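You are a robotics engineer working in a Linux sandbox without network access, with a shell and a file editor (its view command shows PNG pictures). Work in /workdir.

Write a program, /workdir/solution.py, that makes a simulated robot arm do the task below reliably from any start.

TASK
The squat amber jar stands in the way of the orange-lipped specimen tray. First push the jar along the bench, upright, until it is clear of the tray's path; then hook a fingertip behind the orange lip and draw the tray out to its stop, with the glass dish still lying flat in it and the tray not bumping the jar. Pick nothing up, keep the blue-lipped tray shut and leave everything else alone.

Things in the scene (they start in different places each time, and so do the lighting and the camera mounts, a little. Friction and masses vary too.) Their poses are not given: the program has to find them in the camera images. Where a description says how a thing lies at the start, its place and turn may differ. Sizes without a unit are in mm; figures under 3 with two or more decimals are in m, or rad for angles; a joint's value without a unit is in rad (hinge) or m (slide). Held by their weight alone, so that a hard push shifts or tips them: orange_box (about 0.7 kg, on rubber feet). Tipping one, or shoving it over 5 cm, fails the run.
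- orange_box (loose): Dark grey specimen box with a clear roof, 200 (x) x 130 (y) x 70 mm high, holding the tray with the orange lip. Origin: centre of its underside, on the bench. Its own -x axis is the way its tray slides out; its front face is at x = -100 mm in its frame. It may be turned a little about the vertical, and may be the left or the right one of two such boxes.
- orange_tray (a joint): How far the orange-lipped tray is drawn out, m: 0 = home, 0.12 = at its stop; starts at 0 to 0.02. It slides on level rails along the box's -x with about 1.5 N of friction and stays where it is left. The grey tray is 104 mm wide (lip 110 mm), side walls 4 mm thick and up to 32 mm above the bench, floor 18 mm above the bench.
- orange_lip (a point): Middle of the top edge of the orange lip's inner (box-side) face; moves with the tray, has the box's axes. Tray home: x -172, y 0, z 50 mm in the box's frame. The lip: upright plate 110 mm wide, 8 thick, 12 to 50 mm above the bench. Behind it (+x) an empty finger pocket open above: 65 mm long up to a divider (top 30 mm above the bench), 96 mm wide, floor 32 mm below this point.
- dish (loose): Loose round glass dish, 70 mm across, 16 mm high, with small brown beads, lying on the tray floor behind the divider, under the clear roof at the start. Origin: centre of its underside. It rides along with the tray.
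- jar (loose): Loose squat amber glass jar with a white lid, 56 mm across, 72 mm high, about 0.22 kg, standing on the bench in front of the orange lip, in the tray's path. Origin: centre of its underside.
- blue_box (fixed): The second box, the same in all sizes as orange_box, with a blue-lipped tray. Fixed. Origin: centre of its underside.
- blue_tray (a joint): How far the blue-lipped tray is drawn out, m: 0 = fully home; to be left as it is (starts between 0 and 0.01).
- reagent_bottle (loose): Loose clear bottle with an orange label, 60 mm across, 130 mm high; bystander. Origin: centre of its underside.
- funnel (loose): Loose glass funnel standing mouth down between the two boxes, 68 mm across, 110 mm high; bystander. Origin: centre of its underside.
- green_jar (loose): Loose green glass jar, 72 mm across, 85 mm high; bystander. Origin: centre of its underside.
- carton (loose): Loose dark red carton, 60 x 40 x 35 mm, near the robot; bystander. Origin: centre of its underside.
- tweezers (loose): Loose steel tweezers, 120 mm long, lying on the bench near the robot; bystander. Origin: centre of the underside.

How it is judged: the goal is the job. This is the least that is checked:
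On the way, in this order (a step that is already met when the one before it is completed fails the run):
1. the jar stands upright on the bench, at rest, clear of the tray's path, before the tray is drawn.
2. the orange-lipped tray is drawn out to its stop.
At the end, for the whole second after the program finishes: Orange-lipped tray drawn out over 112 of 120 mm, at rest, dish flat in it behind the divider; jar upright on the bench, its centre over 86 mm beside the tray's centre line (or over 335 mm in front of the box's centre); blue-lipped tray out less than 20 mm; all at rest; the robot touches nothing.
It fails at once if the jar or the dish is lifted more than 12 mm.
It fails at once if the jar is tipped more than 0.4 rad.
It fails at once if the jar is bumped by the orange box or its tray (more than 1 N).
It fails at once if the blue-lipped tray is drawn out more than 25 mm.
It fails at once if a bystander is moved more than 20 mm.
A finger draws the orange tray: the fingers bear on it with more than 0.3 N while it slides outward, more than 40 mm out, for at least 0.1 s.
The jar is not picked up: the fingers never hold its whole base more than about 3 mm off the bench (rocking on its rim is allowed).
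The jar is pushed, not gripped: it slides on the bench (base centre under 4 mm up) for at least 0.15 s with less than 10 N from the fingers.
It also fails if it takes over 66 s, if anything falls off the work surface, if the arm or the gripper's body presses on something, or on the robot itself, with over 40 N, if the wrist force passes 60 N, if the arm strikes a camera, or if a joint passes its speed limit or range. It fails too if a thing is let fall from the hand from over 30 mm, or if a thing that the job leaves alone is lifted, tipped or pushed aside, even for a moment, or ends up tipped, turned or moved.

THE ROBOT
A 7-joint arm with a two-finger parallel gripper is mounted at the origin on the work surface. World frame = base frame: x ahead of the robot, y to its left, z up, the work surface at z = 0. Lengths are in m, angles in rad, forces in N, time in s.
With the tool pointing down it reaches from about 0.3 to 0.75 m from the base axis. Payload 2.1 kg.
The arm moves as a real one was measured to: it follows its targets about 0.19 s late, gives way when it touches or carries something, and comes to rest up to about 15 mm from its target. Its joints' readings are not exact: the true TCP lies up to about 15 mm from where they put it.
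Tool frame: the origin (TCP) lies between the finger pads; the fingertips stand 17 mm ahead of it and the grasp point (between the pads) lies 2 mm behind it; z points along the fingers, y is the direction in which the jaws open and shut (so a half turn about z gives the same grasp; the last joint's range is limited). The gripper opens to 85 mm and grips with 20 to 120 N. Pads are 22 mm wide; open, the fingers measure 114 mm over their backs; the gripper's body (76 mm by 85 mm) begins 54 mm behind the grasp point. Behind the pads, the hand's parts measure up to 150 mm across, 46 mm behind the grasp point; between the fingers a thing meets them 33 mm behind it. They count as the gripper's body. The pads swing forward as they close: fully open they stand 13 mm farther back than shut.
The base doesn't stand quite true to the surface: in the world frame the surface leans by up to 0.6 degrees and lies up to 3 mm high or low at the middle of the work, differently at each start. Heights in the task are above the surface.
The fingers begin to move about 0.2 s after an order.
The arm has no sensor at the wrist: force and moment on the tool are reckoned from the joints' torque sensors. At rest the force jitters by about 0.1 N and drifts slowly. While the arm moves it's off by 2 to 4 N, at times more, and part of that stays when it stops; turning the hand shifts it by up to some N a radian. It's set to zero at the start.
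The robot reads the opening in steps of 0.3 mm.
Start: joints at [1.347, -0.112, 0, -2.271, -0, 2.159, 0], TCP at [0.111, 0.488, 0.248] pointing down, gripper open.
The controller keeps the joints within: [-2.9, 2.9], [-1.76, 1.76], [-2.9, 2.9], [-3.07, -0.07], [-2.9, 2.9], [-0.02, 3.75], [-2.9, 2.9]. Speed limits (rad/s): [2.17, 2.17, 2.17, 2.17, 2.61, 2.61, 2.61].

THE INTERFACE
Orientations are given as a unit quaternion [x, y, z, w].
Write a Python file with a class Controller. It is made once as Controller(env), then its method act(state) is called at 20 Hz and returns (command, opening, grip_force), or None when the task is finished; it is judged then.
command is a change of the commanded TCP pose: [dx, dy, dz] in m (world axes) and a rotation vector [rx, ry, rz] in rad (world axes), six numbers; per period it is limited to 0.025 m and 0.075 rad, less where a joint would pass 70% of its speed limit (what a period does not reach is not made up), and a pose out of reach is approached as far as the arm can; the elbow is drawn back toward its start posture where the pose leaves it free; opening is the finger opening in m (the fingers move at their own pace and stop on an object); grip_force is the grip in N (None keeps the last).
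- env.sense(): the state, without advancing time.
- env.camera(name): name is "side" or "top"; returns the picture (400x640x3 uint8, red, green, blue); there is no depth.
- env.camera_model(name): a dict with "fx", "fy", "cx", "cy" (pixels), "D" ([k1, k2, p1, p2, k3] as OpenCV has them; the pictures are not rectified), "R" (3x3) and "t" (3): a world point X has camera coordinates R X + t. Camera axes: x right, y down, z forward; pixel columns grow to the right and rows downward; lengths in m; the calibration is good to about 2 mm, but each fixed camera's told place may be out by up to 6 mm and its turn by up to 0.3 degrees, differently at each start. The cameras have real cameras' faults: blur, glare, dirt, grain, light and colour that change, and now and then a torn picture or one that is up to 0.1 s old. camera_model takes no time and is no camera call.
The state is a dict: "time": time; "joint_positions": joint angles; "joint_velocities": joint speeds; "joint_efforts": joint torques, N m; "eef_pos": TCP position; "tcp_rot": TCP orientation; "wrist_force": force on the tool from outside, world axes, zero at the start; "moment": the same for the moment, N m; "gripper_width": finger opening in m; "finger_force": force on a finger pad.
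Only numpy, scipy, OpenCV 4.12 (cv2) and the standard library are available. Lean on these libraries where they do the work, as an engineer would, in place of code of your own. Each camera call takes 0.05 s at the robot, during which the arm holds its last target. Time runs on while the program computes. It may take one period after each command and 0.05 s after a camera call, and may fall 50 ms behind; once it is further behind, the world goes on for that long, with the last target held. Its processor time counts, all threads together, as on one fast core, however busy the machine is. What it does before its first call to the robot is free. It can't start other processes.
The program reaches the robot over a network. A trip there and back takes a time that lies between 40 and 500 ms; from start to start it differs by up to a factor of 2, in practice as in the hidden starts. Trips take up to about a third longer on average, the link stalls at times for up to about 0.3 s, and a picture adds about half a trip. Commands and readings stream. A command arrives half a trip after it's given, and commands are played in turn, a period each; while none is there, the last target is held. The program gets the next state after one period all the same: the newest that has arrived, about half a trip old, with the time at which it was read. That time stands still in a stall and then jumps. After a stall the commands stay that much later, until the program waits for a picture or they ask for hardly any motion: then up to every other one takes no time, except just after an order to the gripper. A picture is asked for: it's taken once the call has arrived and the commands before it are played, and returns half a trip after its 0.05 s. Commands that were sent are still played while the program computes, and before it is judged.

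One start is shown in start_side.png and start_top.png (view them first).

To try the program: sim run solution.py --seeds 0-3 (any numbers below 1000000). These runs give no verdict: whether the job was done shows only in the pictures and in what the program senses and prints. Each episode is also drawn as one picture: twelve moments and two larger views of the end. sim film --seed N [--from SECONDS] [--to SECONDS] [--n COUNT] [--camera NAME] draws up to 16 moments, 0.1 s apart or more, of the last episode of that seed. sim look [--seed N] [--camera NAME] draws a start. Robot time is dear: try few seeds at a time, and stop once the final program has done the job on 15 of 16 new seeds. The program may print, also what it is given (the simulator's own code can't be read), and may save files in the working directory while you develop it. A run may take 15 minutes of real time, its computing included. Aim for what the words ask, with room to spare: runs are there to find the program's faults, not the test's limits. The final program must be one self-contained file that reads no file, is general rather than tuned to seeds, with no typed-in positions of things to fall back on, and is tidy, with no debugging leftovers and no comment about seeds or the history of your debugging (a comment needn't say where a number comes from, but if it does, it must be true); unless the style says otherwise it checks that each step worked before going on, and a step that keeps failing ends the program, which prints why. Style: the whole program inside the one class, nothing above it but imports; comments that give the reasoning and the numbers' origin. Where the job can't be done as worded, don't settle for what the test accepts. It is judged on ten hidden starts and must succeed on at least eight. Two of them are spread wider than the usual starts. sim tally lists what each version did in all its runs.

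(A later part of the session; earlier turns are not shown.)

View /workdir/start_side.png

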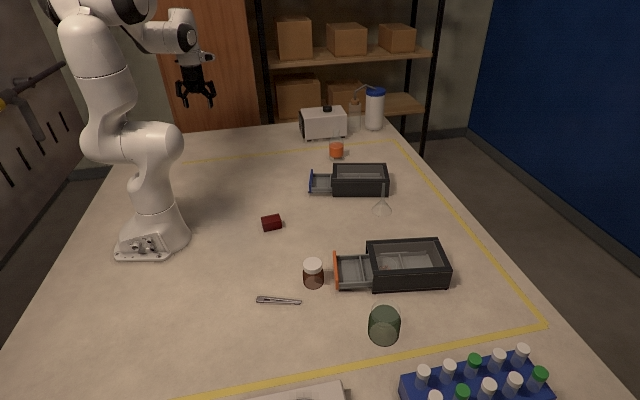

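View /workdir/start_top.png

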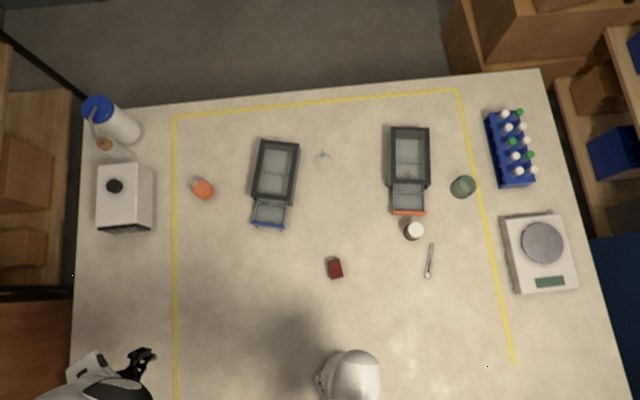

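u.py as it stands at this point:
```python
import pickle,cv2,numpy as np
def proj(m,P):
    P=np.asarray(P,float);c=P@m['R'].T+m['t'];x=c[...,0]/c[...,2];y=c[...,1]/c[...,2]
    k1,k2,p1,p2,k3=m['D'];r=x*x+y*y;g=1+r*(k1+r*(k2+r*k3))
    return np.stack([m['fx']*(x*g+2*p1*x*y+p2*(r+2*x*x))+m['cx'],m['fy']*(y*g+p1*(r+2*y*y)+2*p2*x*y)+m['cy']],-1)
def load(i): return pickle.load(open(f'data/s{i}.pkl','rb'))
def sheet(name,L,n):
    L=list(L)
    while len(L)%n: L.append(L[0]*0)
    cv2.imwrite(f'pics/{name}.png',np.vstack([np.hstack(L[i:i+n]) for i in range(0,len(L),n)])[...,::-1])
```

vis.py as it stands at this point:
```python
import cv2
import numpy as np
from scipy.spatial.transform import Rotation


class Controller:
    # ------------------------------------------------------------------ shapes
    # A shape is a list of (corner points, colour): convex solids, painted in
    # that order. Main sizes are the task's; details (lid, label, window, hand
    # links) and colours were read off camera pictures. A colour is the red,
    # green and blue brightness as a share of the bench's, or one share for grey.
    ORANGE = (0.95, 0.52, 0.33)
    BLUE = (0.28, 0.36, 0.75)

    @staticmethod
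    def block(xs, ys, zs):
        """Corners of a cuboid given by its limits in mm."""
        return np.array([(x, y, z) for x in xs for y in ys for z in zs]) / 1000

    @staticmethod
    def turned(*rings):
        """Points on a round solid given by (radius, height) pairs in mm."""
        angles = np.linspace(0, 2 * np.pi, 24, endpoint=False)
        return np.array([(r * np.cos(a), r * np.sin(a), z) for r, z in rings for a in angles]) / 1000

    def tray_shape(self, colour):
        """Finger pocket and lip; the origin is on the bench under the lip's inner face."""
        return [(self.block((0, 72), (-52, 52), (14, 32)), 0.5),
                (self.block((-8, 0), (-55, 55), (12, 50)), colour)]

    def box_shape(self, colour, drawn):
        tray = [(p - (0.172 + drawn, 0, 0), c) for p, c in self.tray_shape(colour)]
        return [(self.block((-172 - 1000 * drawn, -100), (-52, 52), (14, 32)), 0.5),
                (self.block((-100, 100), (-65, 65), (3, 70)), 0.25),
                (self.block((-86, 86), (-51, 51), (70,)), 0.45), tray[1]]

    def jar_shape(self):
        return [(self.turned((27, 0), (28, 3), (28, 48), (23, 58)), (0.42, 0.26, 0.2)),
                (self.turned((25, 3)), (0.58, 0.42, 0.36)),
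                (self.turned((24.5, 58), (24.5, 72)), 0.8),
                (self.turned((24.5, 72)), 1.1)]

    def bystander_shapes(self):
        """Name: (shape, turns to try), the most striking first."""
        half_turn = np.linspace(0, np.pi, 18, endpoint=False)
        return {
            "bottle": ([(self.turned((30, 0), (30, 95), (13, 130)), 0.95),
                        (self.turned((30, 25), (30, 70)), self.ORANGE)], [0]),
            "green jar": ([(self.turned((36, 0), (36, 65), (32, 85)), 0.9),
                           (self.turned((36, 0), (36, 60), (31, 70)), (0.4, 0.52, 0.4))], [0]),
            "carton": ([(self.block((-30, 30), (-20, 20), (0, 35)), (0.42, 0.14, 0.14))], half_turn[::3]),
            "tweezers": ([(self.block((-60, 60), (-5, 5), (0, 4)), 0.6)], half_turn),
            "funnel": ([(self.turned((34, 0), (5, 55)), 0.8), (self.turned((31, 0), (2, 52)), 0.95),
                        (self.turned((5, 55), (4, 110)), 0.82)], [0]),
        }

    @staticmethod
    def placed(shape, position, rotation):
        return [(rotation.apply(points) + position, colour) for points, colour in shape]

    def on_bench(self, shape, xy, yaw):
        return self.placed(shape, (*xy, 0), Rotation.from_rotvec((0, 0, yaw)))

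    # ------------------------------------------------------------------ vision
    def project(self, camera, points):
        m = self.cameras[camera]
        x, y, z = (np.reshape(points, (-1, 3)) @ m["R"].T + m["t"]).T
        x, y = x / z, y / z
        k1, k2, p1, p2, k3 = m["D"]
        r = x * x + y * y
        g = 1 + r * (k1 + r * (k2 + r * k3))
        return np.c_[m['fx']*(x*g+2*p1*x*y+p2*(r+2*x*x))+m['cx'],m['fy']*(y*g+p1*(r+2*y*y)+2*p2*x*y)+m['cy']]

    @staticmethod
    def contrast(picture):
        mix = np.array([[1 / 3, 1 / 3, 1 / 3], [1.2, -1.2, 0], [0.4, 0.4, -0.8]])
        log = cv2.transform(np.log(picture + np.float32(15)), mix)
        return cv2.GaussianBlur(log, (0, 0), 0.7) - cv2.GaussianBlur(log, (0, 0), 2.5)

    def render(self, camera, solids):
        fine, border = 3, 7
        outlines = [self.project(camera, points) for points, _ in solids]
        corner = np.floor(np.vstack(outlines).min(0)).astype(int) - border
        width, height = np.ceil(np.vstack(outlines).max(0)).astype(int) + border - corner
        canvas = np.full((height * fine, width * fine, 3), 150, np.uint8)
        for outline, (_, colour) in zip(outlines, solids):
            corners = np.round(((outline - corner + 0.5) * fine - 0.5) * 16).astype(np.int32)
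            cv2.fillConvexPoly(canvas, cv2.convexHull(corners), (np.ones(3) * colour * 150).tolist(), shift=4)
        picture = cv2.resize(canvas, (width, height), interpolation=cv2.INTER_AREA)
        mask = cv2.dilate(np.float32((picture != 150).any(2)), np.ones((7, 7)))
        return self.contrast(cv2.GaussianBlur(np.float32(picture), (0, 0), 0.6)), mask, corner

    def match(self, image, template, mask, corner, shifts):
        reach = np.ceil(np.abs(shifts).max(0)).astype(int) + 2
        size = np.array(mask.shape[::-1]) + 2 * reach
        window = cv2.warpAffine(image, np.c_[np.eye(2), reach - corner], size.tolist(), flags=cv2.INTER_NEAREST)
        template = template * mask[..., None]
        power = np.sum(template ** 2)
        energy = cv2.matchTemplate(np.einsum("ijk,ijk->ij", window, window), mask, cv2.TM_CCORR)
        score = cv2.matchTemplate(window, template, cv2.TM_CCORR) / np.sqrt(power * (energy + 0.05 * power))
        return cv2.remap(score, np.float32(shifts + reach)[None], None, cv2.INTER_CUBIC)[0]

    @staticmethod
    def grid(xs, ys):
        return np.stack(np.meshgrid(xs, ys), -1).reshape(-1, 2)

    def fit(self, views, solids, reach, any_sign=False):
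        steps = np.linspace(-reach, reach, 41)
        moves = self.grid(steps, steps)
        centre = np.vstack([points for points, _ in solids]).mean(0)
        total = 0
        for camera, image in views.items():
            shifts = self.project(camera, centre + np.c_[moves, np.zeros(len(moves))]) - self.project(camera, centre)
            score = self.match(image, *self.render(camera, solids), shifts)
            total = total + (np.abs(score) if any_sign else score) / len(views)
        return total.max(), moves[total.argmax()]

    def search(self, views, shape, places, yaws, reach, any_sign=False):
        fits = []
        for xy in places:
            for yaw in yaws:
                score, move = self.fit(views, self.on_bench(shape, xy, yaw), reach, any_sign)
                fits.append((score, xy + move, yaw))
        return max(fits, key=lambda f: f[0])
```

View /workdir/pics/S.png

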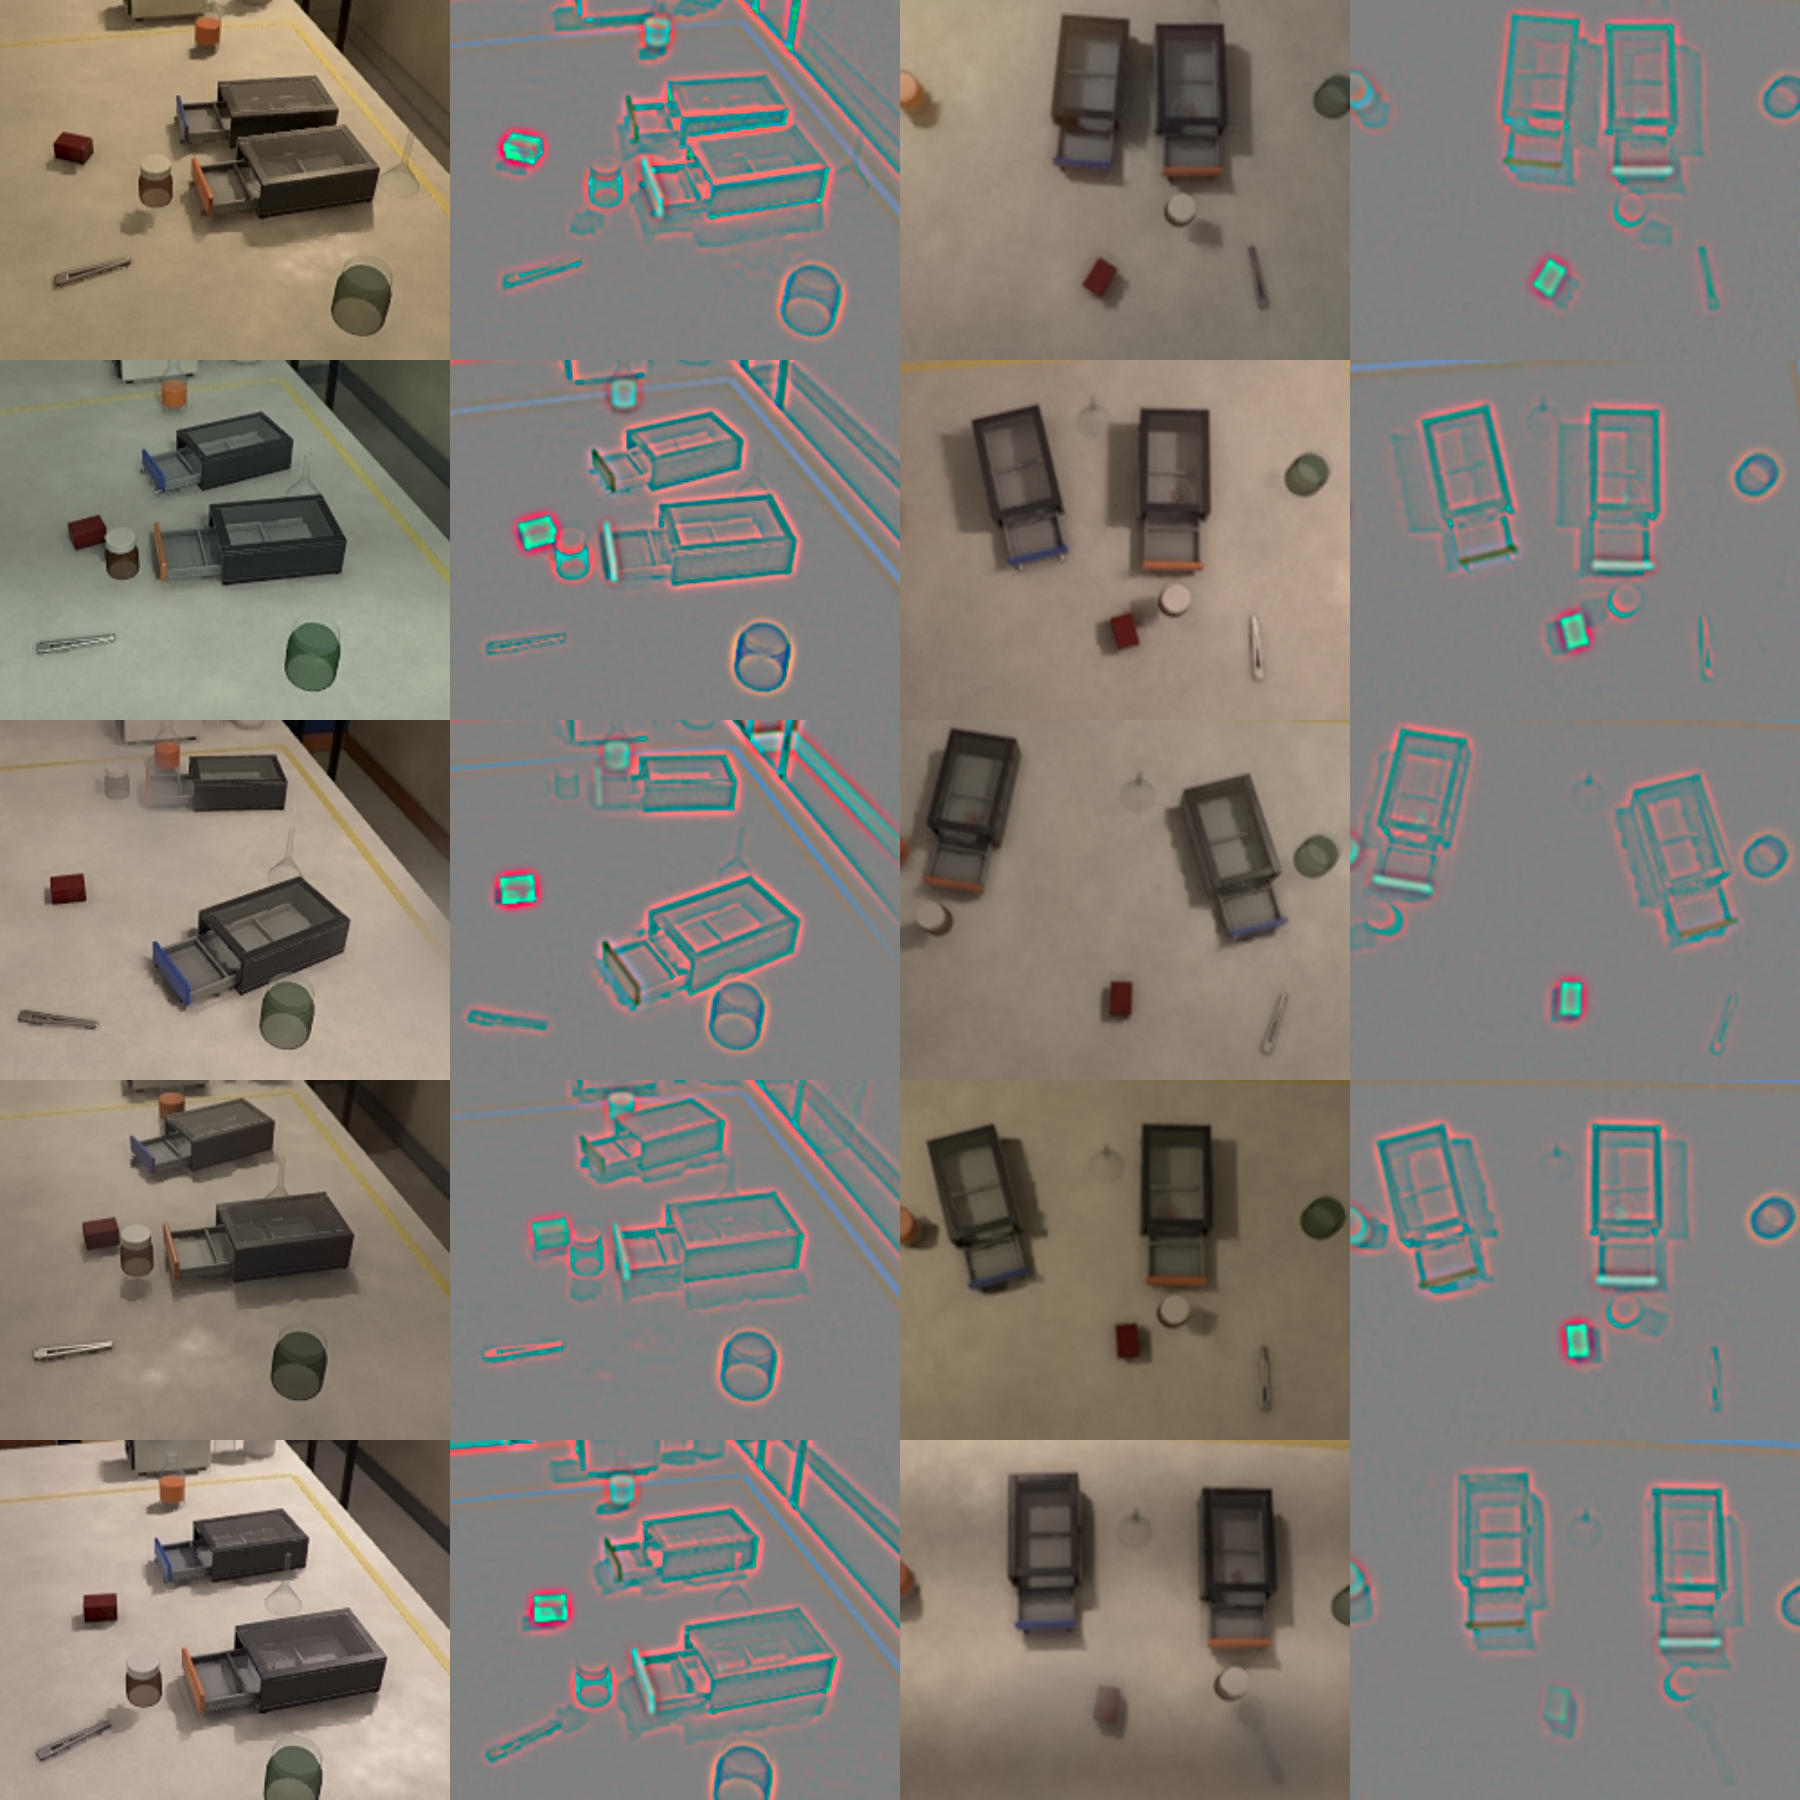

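```bash
cd /workdir; cat > solution.py <<'E'
from collections import deque

import cv2
import numpy as np
from scipy.ndimage import distance_transform_edt, map_coordinates
from scipy.spatial.transform import Rotation, Slerp


class Controller:
    """Push the amber jar out of the way, then draw the orange-lipped tray to its stop.

    1. Find everything by matching drawings of the things to both cameras' pictures.
    2. Plan a push, curved if need be, that keeps jar and hand away from the rest.
    3. Learn where the fingertips really are: their height from a light touch on
       the bench, their place from the side camera (the arm hides them from above).
    4. Push the jar, low down, in the notch between the slightly open fingers.
    5. Put the shut fingers behind the lip and draw until the stop is felt.
    Each step is checked; one that keeps failing ends the program with a message.

    The steps are generators that yield one command per period.
    """

    class Failure(Exception):
        """A step did not work and trying again will not help."""

    PERIOD = 0.05

    # From the task's description (m).
    TIP_AHEAD = 0.017       # fingertips ahead of the TCP
    PAD_HALF_WIDTH = 0.011
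    JAR_RADIUS = 0.028
    LIP_HOME = 0.172        # box centre to the lip's inner face, tray home
    STROKE = 0.120
    CLEAR_BESIDE = 0.086    # the jar is clear this far from the tray's centre line
    CLEAR_AHEAD = 0.335     # or this far in front of the box's centre

    # Fingers 32 mm apart cannot take the 56 mm jar between them, but touch it at
    # two points 35 degrees either side of the push, which steers and centres it.
    PUSH_OPENING = 0.032
    # The hand leans back so that the fingertips, not the wider knuckles, meet the jar.
    PUSH_LEAN = 0.3
    # Below the jar's radius, so it slides rather than tips for friction up to
    # about 1, and high enough for the knuckles (36 mm up) to pass over the lip.
    PUSH_HEIGHT = 0.023
    # Jar's centre to the middle of the fingertips, while they touch.
    NOTCH = PAD_HALF_WIDTH + np.sqrt(JAR_RADIUS ** 2 - (PUSH_OPENING / 2) ** 2)
    # About half way between the pocket's floor (18 mm) and the lip's top (50 mm).
    HOOK_HEIGHT = 0.034
    HOVER_HEIGHT = 0.100    # over the jar (72 mm) and the boxes (70 mm)
    TRAVEL_HEIGHT = 0.170   # over the tallest thing, the bottle (130 mm)

    # ------------------------------------------------------------------ shapes
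    # A shape is a list of (points, colour): convex solids, painted in that order.
    # Main sizes are the task's; details (lid, label, window, hand links) and
    # colours were read off camera pictures. A colour is the red, green and blue
    # brightness as a share of the bench's, or a single share for grey.
    ORANGE = (0.95, 0.56, 0.4)
    BLUE = (0.3, 0.38, 0.72)

    @staticmethod
    def block(xs, ys, zs):
        """Corners of a cuboid given by its limits in mm."""
        return np.array([(x, y, z) for x in xs for y in ys for z in zs]) / 1000

    @staticmethod
    def turned(*rings):
        """Points on a round solid given by (radius, height) pairs in mm."""
        angles = np.linspace(0, 2 * np.pi, 20, endpoint=False)
        return np.array([(r * np.cos(a), r * np.sin(a), z) for r, z in rings for a in angles]) / 1000

    def tray_shape(self, colour, drawn=0.0):
        """The tray outside the box; the origin is on the bench under the lip's inner face."""
        length = 72 + 1000 * drawn
        return [(self.block((0, length), (-52, 52), (8, 32)), 0.46),
                (self.block((0, length), (-42, 42), (23,)), 0.55),
                (self.block((-8, 0), (-55, 55), (12, 50)), colour)]

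    def box_shape(self, colour, drawn):
        """A box with its tray, about the tray's origin."""
        centre = (self.LIP_HOME + drawn, 0, 0)
        walls, floor, lip = self.tray_shape(colour, drawn)
        return [walls, floor,
                (self.block((-100, 100), (-65, 65), (2, 70)) + centre, 0.32),
                (self.block((-84, 84), (-49, 49), (70,)) + centre, 0.5), lip]

    def jar_shape(self):
        return [(self.turned((24, 0), (28, 4), (28, 42), (22, 54)), (0.38, 0.26, 0.22)),
                (self.turned((23, 3)), (0.58, 0.46, 0.43)),
                (self.turned((25, 58), (25, 72)), 0.78),
                (self.turned((25, 72)), 1.15)]

    def bystander_shapes(self):
        """Name: (shape, turns to try), the most striking first."""
        half_turn = np.linspace(0, np.pi, 18, endpoint=False)
        return {
            "bottle": ([(self.turned((30, 0), (30, 95), (13, 130)), 0.96),
                        (self.turned((30, 25), (30, 70)), self.ORANGE)], [0]),
            "green jar": ([(self.turned((36, 0), (36, 65), (32, 85)), 0.93),
                           (self.turned((36, 0), (36, 60), (31, 70)), (0.4, 0.5, 0.4)),
                           (self.turned((31, 3)), (0.53, 0.62, 0.53))], [0]),
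            "carton": ([(self.block((-30, 30), (-20, 20), (0, 35)), (0.42, 0.15, 0.15))], half_turn[::3]),
            "tweezers": ([(self.block((-60, 60), (-6, 6), (0, 4)), 0.65)], half_turn),
            "funnel": ([(self.turned((34, 0), (5, 50)), 0.82), (self.turned((31, 0), (2, 47)), 0.95),
                        (self.turned((5, 50), (4, 110)), 0.85)], [0]),
        }

    def hand_shape(self, opening):
        """The black gripper in tool axes, about the middle of its fingertips."""
        gap = 500 * opening
        shape = [(self.block((-30, 30), (-36, 36), (-150, -82)), 0.15),
                 (self.block((-19, 19), (-20, 20), (-90, -70)), 0.15)]
        finger = [self.block((-11, 11), (gap, gap + 8), (0,)), self.block((-11, 11), (gap, gap + 13), (-40,))]
        knuckle = [self.block((-13, 13), (gap + 2, gap + 30), (-50, -38))]
        inner = [self.block((-19, 19), (gap + 1, gap + 12), (-42,)), self.block((-19, 19), (7, 19), (-95,))]
        outer = [self.block((-13, 13), (gap + 20, gap + 33), (-45,)), self.block((-13, 13), (50, 66), (-92,))]
        for link in (finger, knuckle, inner, outer):
            shape += [(np.vstack(link) * (1, side, 1), 0.15) for side in (-1, 1)]
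        return shape

    @staticmethod
    def placed(shape, position, rotation):
        return [(rotation.apply(points) + position, colour) for points, colour in shape]

    def on_bench(self, shape, xy, yaw=0.0):
        return self.placed(shape, (*xy, 0), Rotation.from_rotvec((0, 0, yaw)))

    @staticmethod
    def unit(angle):
        return np.stack([np.cos(angle), np.sin(angle)], -1)

    @staticmethod
    def grid(*axes):
        return np.stack(np.meshgrid(*axes, indexing="ij"), -1).reshape(-1, len(axes))

    # ------------------------------------------------------------------ matching
    def project(self, camera, points):
        m = self.cameras[camera]
        lens = np.array([[m["fx"], 0, m["cx"]], [0, m["fy"], m["cy"]], [0, 0, 1]])
        seen = np.reshape(points, (-1, 3)) @ np.transpose(m["R"]) + m["t"]
        return cv2.projectPoints(seen, np.zeros(3), np.zeros(3), lens, np.asarray(m["D"]))[0][:, 0]

    @staticmethod
    def contrast(picture):
        """Local brightness, red-green and yellow-blue contrast.

        A band pass on logarithms drops the light's level and colour, and grain.
        Dividing by the local strength evens out glare and smears on the lens.
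        """
        mix = np.array([[1 / 3, 1 / 3, 1 / 3], [1.2, -1.2, 0], [0.4, 0.4, -0.8]])
        log = cv2.transform(np.log(np.float32(picture) + 15), mix)
        band = cv2.GaussianBlur(log, (0, 0), 0.7) - cv2.GaussianBlur(log, (0, 0), 2.5)
        strength = cv2.GaussianBlur(np.einsum("ijk,ijk->ij", band, band), (0, 0), 3)
        return band / np.sqrt(strength + 0.05 ** 2)[..., None]

    def look(self, *cameras):
        """A contrast image per camera. The median of three pictures drops a torn one."""
        views = {}
        for camera in cameras:
            a, b, c = (self.env.camera(camera) for _ in range(3))
            views[camera] = self.contrast(np.clip(c, np.minimum(a, b), np.maximum(a, b)))
        return views

    def render(self, camera, solids):
        """Draw solids on a plain bench: contrast image, mask and top left pixel."""
        fine, border, bench = 3, 7, 150
        outlines = [self.project(camera, points) for points, _ in solids]
        corner = np.floor(np.vstack(outlines).min(0)).astype(int) - border
        width, height = np.ceil(np.vstack(outlines).max(0)).astype(int) + border - corner
        canvas = np.full((height * fine, width * fine, 3), bench, np.uint8)
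        for outline, (_, colour) in zip(outlines, solids):
            hull = cv2.convexHull(np.int32(np.round(((outline - corner + 0.5) * fine - 0.5) * 16)))
            cv2.fillConvexPoly(canvas, hull, (np.ones(3) * colour * bench).tolist(), shift=4)
        picture = cv2.resize(canvas, (width, height), interpolation=cv2.INTER_AREA)
        mask = cv2.dilate(np.float32((picture != bench).any(2)), np.ones((7, 7)))
        return self.contrast(cv2.GaussianBlur(np.float32(picture), (0, 0), 0.6)), mask, corner

    def match(self, camera, image, solids, moves):
        """Correlation (-1 to 1) of the image with the solids, for each move along the bench."""
        template, mask, corner = self.render(camera, solids)
        # Over so small a patch a homography maps moves to pixels well enough.
        square = self.grid((-1, 1), (-1, 1), (0,)) * np.abs(moves).max()
        centre = np.vstack([points for points, _ in solids]).mean(0)
        pixels = self.project(camera, centre + square) - self.project(camera, centre)
        to_pixels = cv2.getPerspectiveTransform(np.float32(square[:, :2]), np.float32(pixels))
        shifts = cv2.perspectiveTransform(moves[None], to_pixels)
        reach = np.ceil(np.abs(pixels).max(0)).astype(int) + 2
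        size = np.array(mask.shape[::-1]) + 2 * reach
        window = cv2.warpAffine(image, np.c_[np.eye(2), reach - corner], size.tolist(), flags=cv2.INTER_NEAREST)
        template *= mask[..., None]
        power = np.sum(template ** 2)
        energy = cv2.matchTemplate(np.einsum("ijk,ijk->ij", window, window), mask, cv2.TM_CCORR)
        # The 5 % floor keeps a faint chance pattern on the bare bench from scoring.
        score = cv2.matchTemplate(window, template, cv2.TM_CCORR) / np.sqrt(power * (energy + 0.05 * power))
        return cv2.remap(score, np.float32(shifts + reach), None, cv2.INTER_CUBIC)[0]

    def fit(self, views, solids, reach, shiny=False):
        """(Score, move): the move within reach that suits all the views best.

        A shiny thing may be brighter or darker than the bench in each view.
        """
        steps = np.linspace(-reach, reach, 49)
        moves = self.grid(steps, steps)
        scores = np.array([self.match(camera, image, solids, moves) for camera, image in views.items()])
        score = (np.abs(scores) if shiny else scores).mean(0)
        return score.max(), moves[score.argmax()]

    def search(self, views, shape, places, yaws, reach, shiny=False):
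        """(Score, place, yaw) of a shape's best match near any of the places."""
        found = []
        for xy in places:
            for yaw in yaws:
                score, move = self.fit(views, self.on_bench(shape, xy, yaw), reach, shiny)
                found.append((score, xy + move, yaw))
        return max(found, key=lambda f: f[0])

    def blank(self, views, solids):
        """Erase a thing that has been found, so that nothing else is matched to it."""
        for camera, image in views.items():
            _, mask, corner = self.render(camera, solids)
            image[cv2.warpAffine(mask, np.c_[np.eye(2), corner], image.shape[1::-1]) > 0] = 0

    # ------------------------------------------------------------------ the scene
    def require(self, condition, complaint):
        if not condition:
            raise self.Failure(complaint)

    def fit_box(self, views, colour, lip, yaw, lengths):
        """(Score, lip, how far drawn) of a box, trying each of the lengths."""
        found = [(*self.search(views, self.box_shape(colour, drawn), [lip], [yaw], 0.012)[:2], drawn)
                 for drawn in lengths]
        return max(found, key=lambda f: f[0])

    def find_box(self, views, colour):
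        """(Score, lip, yaw, how far drawn) from above: the lip by its colour, then the box behind it."""
        top = {"top": views["top"]}
        hues = {"top": views["top"] * np.float32((0, 1, 1))}
        lip_alone = self.tray_shape(colour)[-1:]
        in_reach = self.grid(np.arange(0.3, 0.8, 0.15), np.arange(-0.525, 0.55, 0.15))
        lips = sorted((self.search(hues, lip_alone, [xy], np.linspace(-0.7, 0.7, 9), 0.08) for xy in in_reach),
                      key=lambda f: -f[0])
        boxes = [self.search(top, self.box_shape(colour, 0.008), [lip], yaw + np.linspace(-0.15, 0.15, 9), 0.025)
                 for _, lip, yaw in lips[:4]]
        _, lip, yaw = max(boxes, key=lambda f: f[0])
        _, lip, drawn = self.fit_box(top, colour, lip, yaw, np.linspace(0, 0.024, 13))
        yaws = yaw + np.linspace(-0.04, 0.04, 11)
        return (*self.search(top, self.box_shape(colour, drawn), [lip], yaws, 0.008), drawn)

    def align_side_camera(self, views, solids, reach):
        """Shift the side camera's model until it sees the solids where the top camera does."""
        score, move = self.fit({"side": views["side"]}, solids, reach)
        model = self.cameras["side"]
        model["t"] = model["t"] + np.dot(model["R"], (*move, 0))
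        self.note('align', score, move * 1e3)  #DBG

    def survey(self):
        """Find the boxes, the jar and the bystanders."""
        views = self.look("top", "side")
        score, self.lip, self.yaw, self.drawn = self.find_box(views, self.ORANGE)
        self.note('orange', score)  #DBG
        self.require(score > 0.3, "the orange-lipped box was not found")
        score, lip, yaw, drawn = self.find_box(views, self.BLUE)
        self.note('blue', score)  #DBG
        self.obstacles = {"blue box": self.on_bench(self.box_shape(self.BLUE, drawn), lip, yaw)}

        box, jar = self.box_shape(self.ORANGE, self.drawn), self.jar_shape()
        self.align_side_camera(views, self.on_bench(box, self.lip, self.yaw), 0.04)
        _, self.lip, self.yaw = self.search(views, box, [self.lip], self.yaw + np.linspace(-0.03, 0.03, 13), 0.006)
        self.box = self.lip + (self.LIP_HOME + self.drawn) * self.unit(self.yaw)
        self.obstacles["orange box"] = self.on_bench(box, self.lip, self.yaw)

        score, self.jar, _ = self.search(views, jar, [self.lip - 0.09 * self.unit(self.yaw)], [0], 0.085)
        self.note('jar', score)  #DBG
        self.require(score > 0.4, "the jar was not found in front of the orange lip")
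        # The cameras must agree best where the hand will work: at the jar and the lip.
        _, self.jar, _ = self.search({"top": views["top"]}, jar, [self.jar], [0], 0.008)
        tray = self.on_bench(self.tray_shape(self.ORANGE, self.drawn), self.lip, self.yaw)
        self.align_side_camera(views, tray + self.on_bench(jar, self.jar), 0.01)
        _, self.jar, _ = self.search(views, jar, [self.jar], [0], 0.006)

        for solids in (*self.obstacles.values(), self.on_bench(jar, self.jar)):
            self.blank(views, solids)
        self.find_bystanders(views)

    def find_bystanders(self, views):
        """Add the bystanders within 0.3 m of the jar to the obstacles; the hand stays high elsewhere."""
        around = self.jar + self.grid(np.linspace(-0.15, 0.15, 3), np.linspace(-0.225, 0.225, 4))
        for name, (shape, yaws) in self.bystander_shapes().items():
            shiny = name == "tweezers"
            _, xy, yaw = self.search(views, shape, around, yaws, 0.08, shiny)
            if len(yaws) > 1:
                yaws = yaw + yaws[1] * np.linspace(-0.6, 0.6, 7)
            score, xy, yaw = self.search(views, shape, [xy], yaws, 0.015, shiny)
            self.note(name, score)  #DBG
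            if score > 0.3:
                self.obstacles[name] = self.on_bench(shape, xy, yaw)
                self.blank(views, self.obstacles[name])

    # ------------------------------------------------------------------ planning
    def distance_map(self, height):
        """A function from bench points to their distance from all that stands above the height."""
        cell, count = 0.002, 400
        origin = self.jar - cell * count / 2
        free = np.ones((count, count), np.uint8)
        for solids in self.obstacles.values():
            for points, _ in solids:
                if points[:, 2].max() > height:
                    cv2.fillConvexPoly(free, cv2.convexHull(np.int32(np.round((points[:, :2] - origin) / cell))), 0)
        if free.all():
            return lambda xy: np.ones(xy.shape[:-1])
        signed = cell * (distance_transform_edt(free) - distance_transform_edt(1 - free)).T
        return lambda xy: map_coordinates(signed, np.moveaxis((xy - origin) / cell, -1, 0), order=1, mode="nearest")

    def jar_margin(self, xy):
        """How far a jar at xy is beyond the nearest limit of the tray's path."""
        beside = np.abs((xy - self.box) @ self.unit(self.yaw + np.pi / 2))
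        ahead = (self.box - xy) @ self.unit(self.yaw)
        return np.maximum(beside - self.CLEAR_BESIDE, ahead - self.CLEAR_AHEAD)

    def plan_push(self):
        """Choose the arc with the most room: (fingertip places, headings, jar's last place).

        The first place is a little short of the jar: there the fingers come down.
        """
        start, bend, length, gap = self.grid(np.radians(np.arange(0, 360, 6)), np.linspace(-1.5, 1.5, 13),
                                             np.arange(0.02, 0.21, 0.015), (0.01, 0.018)).T[..., None]
        count = 12
        headings = start + bend * np.linspace(0, 1, count + 1)
        steps = self.unit((headings[:, 1:] + headings[:, :-1]) / 2) * length[..., None] / count
        jars = self.jar + np.cumsum(np.pad(steps, ((0, 0), (1, 0), (0, 0))), 1)
        margin = self.jar_margin(jars[:, -1])
        useful = (margin > 0.008) & (margin < 0.045)
        headings, jars, margin, bend, length, gap = (a[useful] for a in (headings, jars, margin, bend, length, gap))
        tips = jars - self.NOTCH * self.unit(headings)
        tips = np.concatenate([tips[:, :1] - gap[..., None] * self.unit(headings[:, :1]), tips], 1)
        headings = np.c_[headings[:, :1], headings]

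        # Room along each arc: for the jar, then for slices of the leaning hand, each
        # given by its height above the fingertips, half thickness and half width.
        rooms = [self.distance_map(0)(jars) - self.JAR_RADIUS]
        along, across = self.unit(headings), self.unit(headings + np.pi / 2)
        for rise, thickness, width in ((0, 0.013, 0.029), (0.03, 0.02, 0.05), (0.055, 0.035, 0.066)):
            distance = self.distance_map(self.PUSH_HEIGHT + rise)
            outline = self.grid((-thickness, thickness), (-width, 0, width)) - (rise * np.tan(self.PUSH_LEAN), 0)
            rooms.append(np.min([distance(tips + a * along + b * across) for a, b in outline], 0))
        rooms.append(np.linalg.norm(tips, axis=2) - 0.27)  # the arm reaches in to about 0.3 m

        # Risk falls off over 5 mm, about the error of seeing and steering together.
        # Among safe arcs the short, straight ones win.
        risks = np.exp(-np.array(rooms) / 0.005)
        cost = (risks.max(2) + risks.mean(2)).sum(0) + 2 * np.exp(-margin / 0.005)
        cost += (0.5 * np.exp(-gap / 0.005) + 0.05 * np.abs(bend) + 0.7 * length)[:, 0]
        best = cost.argmin()
        self.note('room', np.array(rooms)[:4, best].min(1) * 1e3, 'margin', margin[best] * 1e3, bend[best], length[best] * 1e3, gap[best] * 1e3)  #DBG
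        self.require(risks[:, best].max() < 1, "there is no free way to push the jar")
        return tips[best], headings[best], jars[best, -1]

    def free_spot(self, near):
        """The nearest place in reach with 85 mm of bare bench around it, enough for the hand."""
        spots = self.jar + self.grid(np.linspace(-0.16, 0.04, 21), np.linspace(-0.22, 0.22, 45))
        room = np.minimum(self.distance_map(0)(spots), np.linalg.norm(spots - self.jar, axis=1) - self.JAR_RADIUS)
        lack = np.maximum(0.085 - room, 0) + np.maximum(0.32 - np.linalg.norm(spots, axis=1), 0)
        return spots[np.argmin(np.linalg.norm(spots - near, axis=1) + 20 * lack)]

    def note(self, *a):  #DBG
        print(*[np.round(np.float64(x), 2) if not isinstance(x, str) else x for x in a], end=getattr(self, 'end', '\n'))  #DBG
E
cat > t3.py <<'E'
from u import *
from solution import Controller as C
import time,sys,itertools
cv2.setNumThreads(1)
np.set_printoptions(suppress=True,precision=1,linewidth=200)
class Env:
    def __init__(s,d): s.d=d;s.k=itertools.count()
    def camera(s,n): return s.d[n][next(s.k)%3]
L=[]
for i in range(int(sys.argv[1]),int(sys.argv[2])):
    d=load(i);c=C.__new__(C);c.env=Env(d);c.cameras={n:dict(d[n+'_m']) for n in('side','top')};c.end=' '
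    t=time.process_time();print(i,end=' ')
    try: c.survey();tips,h,j=c.plan_push();sp=c.free_spot(tips[0])
    except C.Failure as e: print(e);continue
    print('%.1fs'%(time.process_time()-t))
    k=3;o=c.project('top',(*c.jar,0))[0].round().astype(int)-(75,75)
    im=cv2.resize(np.uint8(np.median(d['top'],0))[o[1]:o[1]+130,o[0]:o[0]+150],None,fx=k,fy=k,interpolation=cv2.INTER_CUBIC)
    P=lambda p:np.int32((c.project('top',p)-o+.5)*k)
    for n,s in list(c.obstacles.items())+[('j',c.on_bench(c.jar_shape(),c.jar)[-1:]),('e',c.on_bench([(c.turned((28,0)),0)],j))]:
        for p,_ in s: cv2.polylines(im,[cv2.convexHull(P(p))],True,(255,0,255) if n=='e' else (0,255,0))
    for p,a in zip(tips,h):
        w=c.unit(a+np.pi/2)*.029;cv2.polylines(im,[P([(*(p+w),.02),(*(p-w),.02)])],False,(255,0,0))
    cv2.circle(im,P((*sp,0))[0].tolist(),4,(0,0,255),-1);cv2.putText(im,str(i),(5,20),0,.7,(255,255,0));L.append(im)
sheet('T',L[:16],4)
if L[16:]: sheet('S',L[16:],4)
E
export OMP_NUM_THREADS=1 OPENBLAS_NUM_THREADS=1; python3 t3.py 0 28
```

View /workdir/pics/T.png

View /workdir/pics/S.png

```text
0 orange 0.66 blue 0.74 align 0.6 [-6.7 -3.3] jar 0.12 the jar was not found in front of the orange lip
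1 orange 0.68 blue 0.66 align 0.67 [  5. -20.] jar 0.73 align 0.49 [0.8 2.1] bottle 0.12 green jar 0.73 carton 0.26 tweezers 0.64 funnel 0.24 
Traceback (most recent call last):
  File "/workdir/t3.py", line 13, in <module>
    try: c.survey();tips,h,j=c.plan_push();sp=c.free_spot(tips[0])
                             ~~~~~~~~~~~^^
  File "/workdir/solution.py", line 349, in plan_push
    risks = np.exp(-np.array(rooms) / 0.005)
                    ~~~~~~~~^^^^^^^
ValueError: setting an array element with a sequence. The requested array has an inhomogeneous shape after 2 dimensions. The detected shape was (5, 3726) + inhomogeneous part.
```

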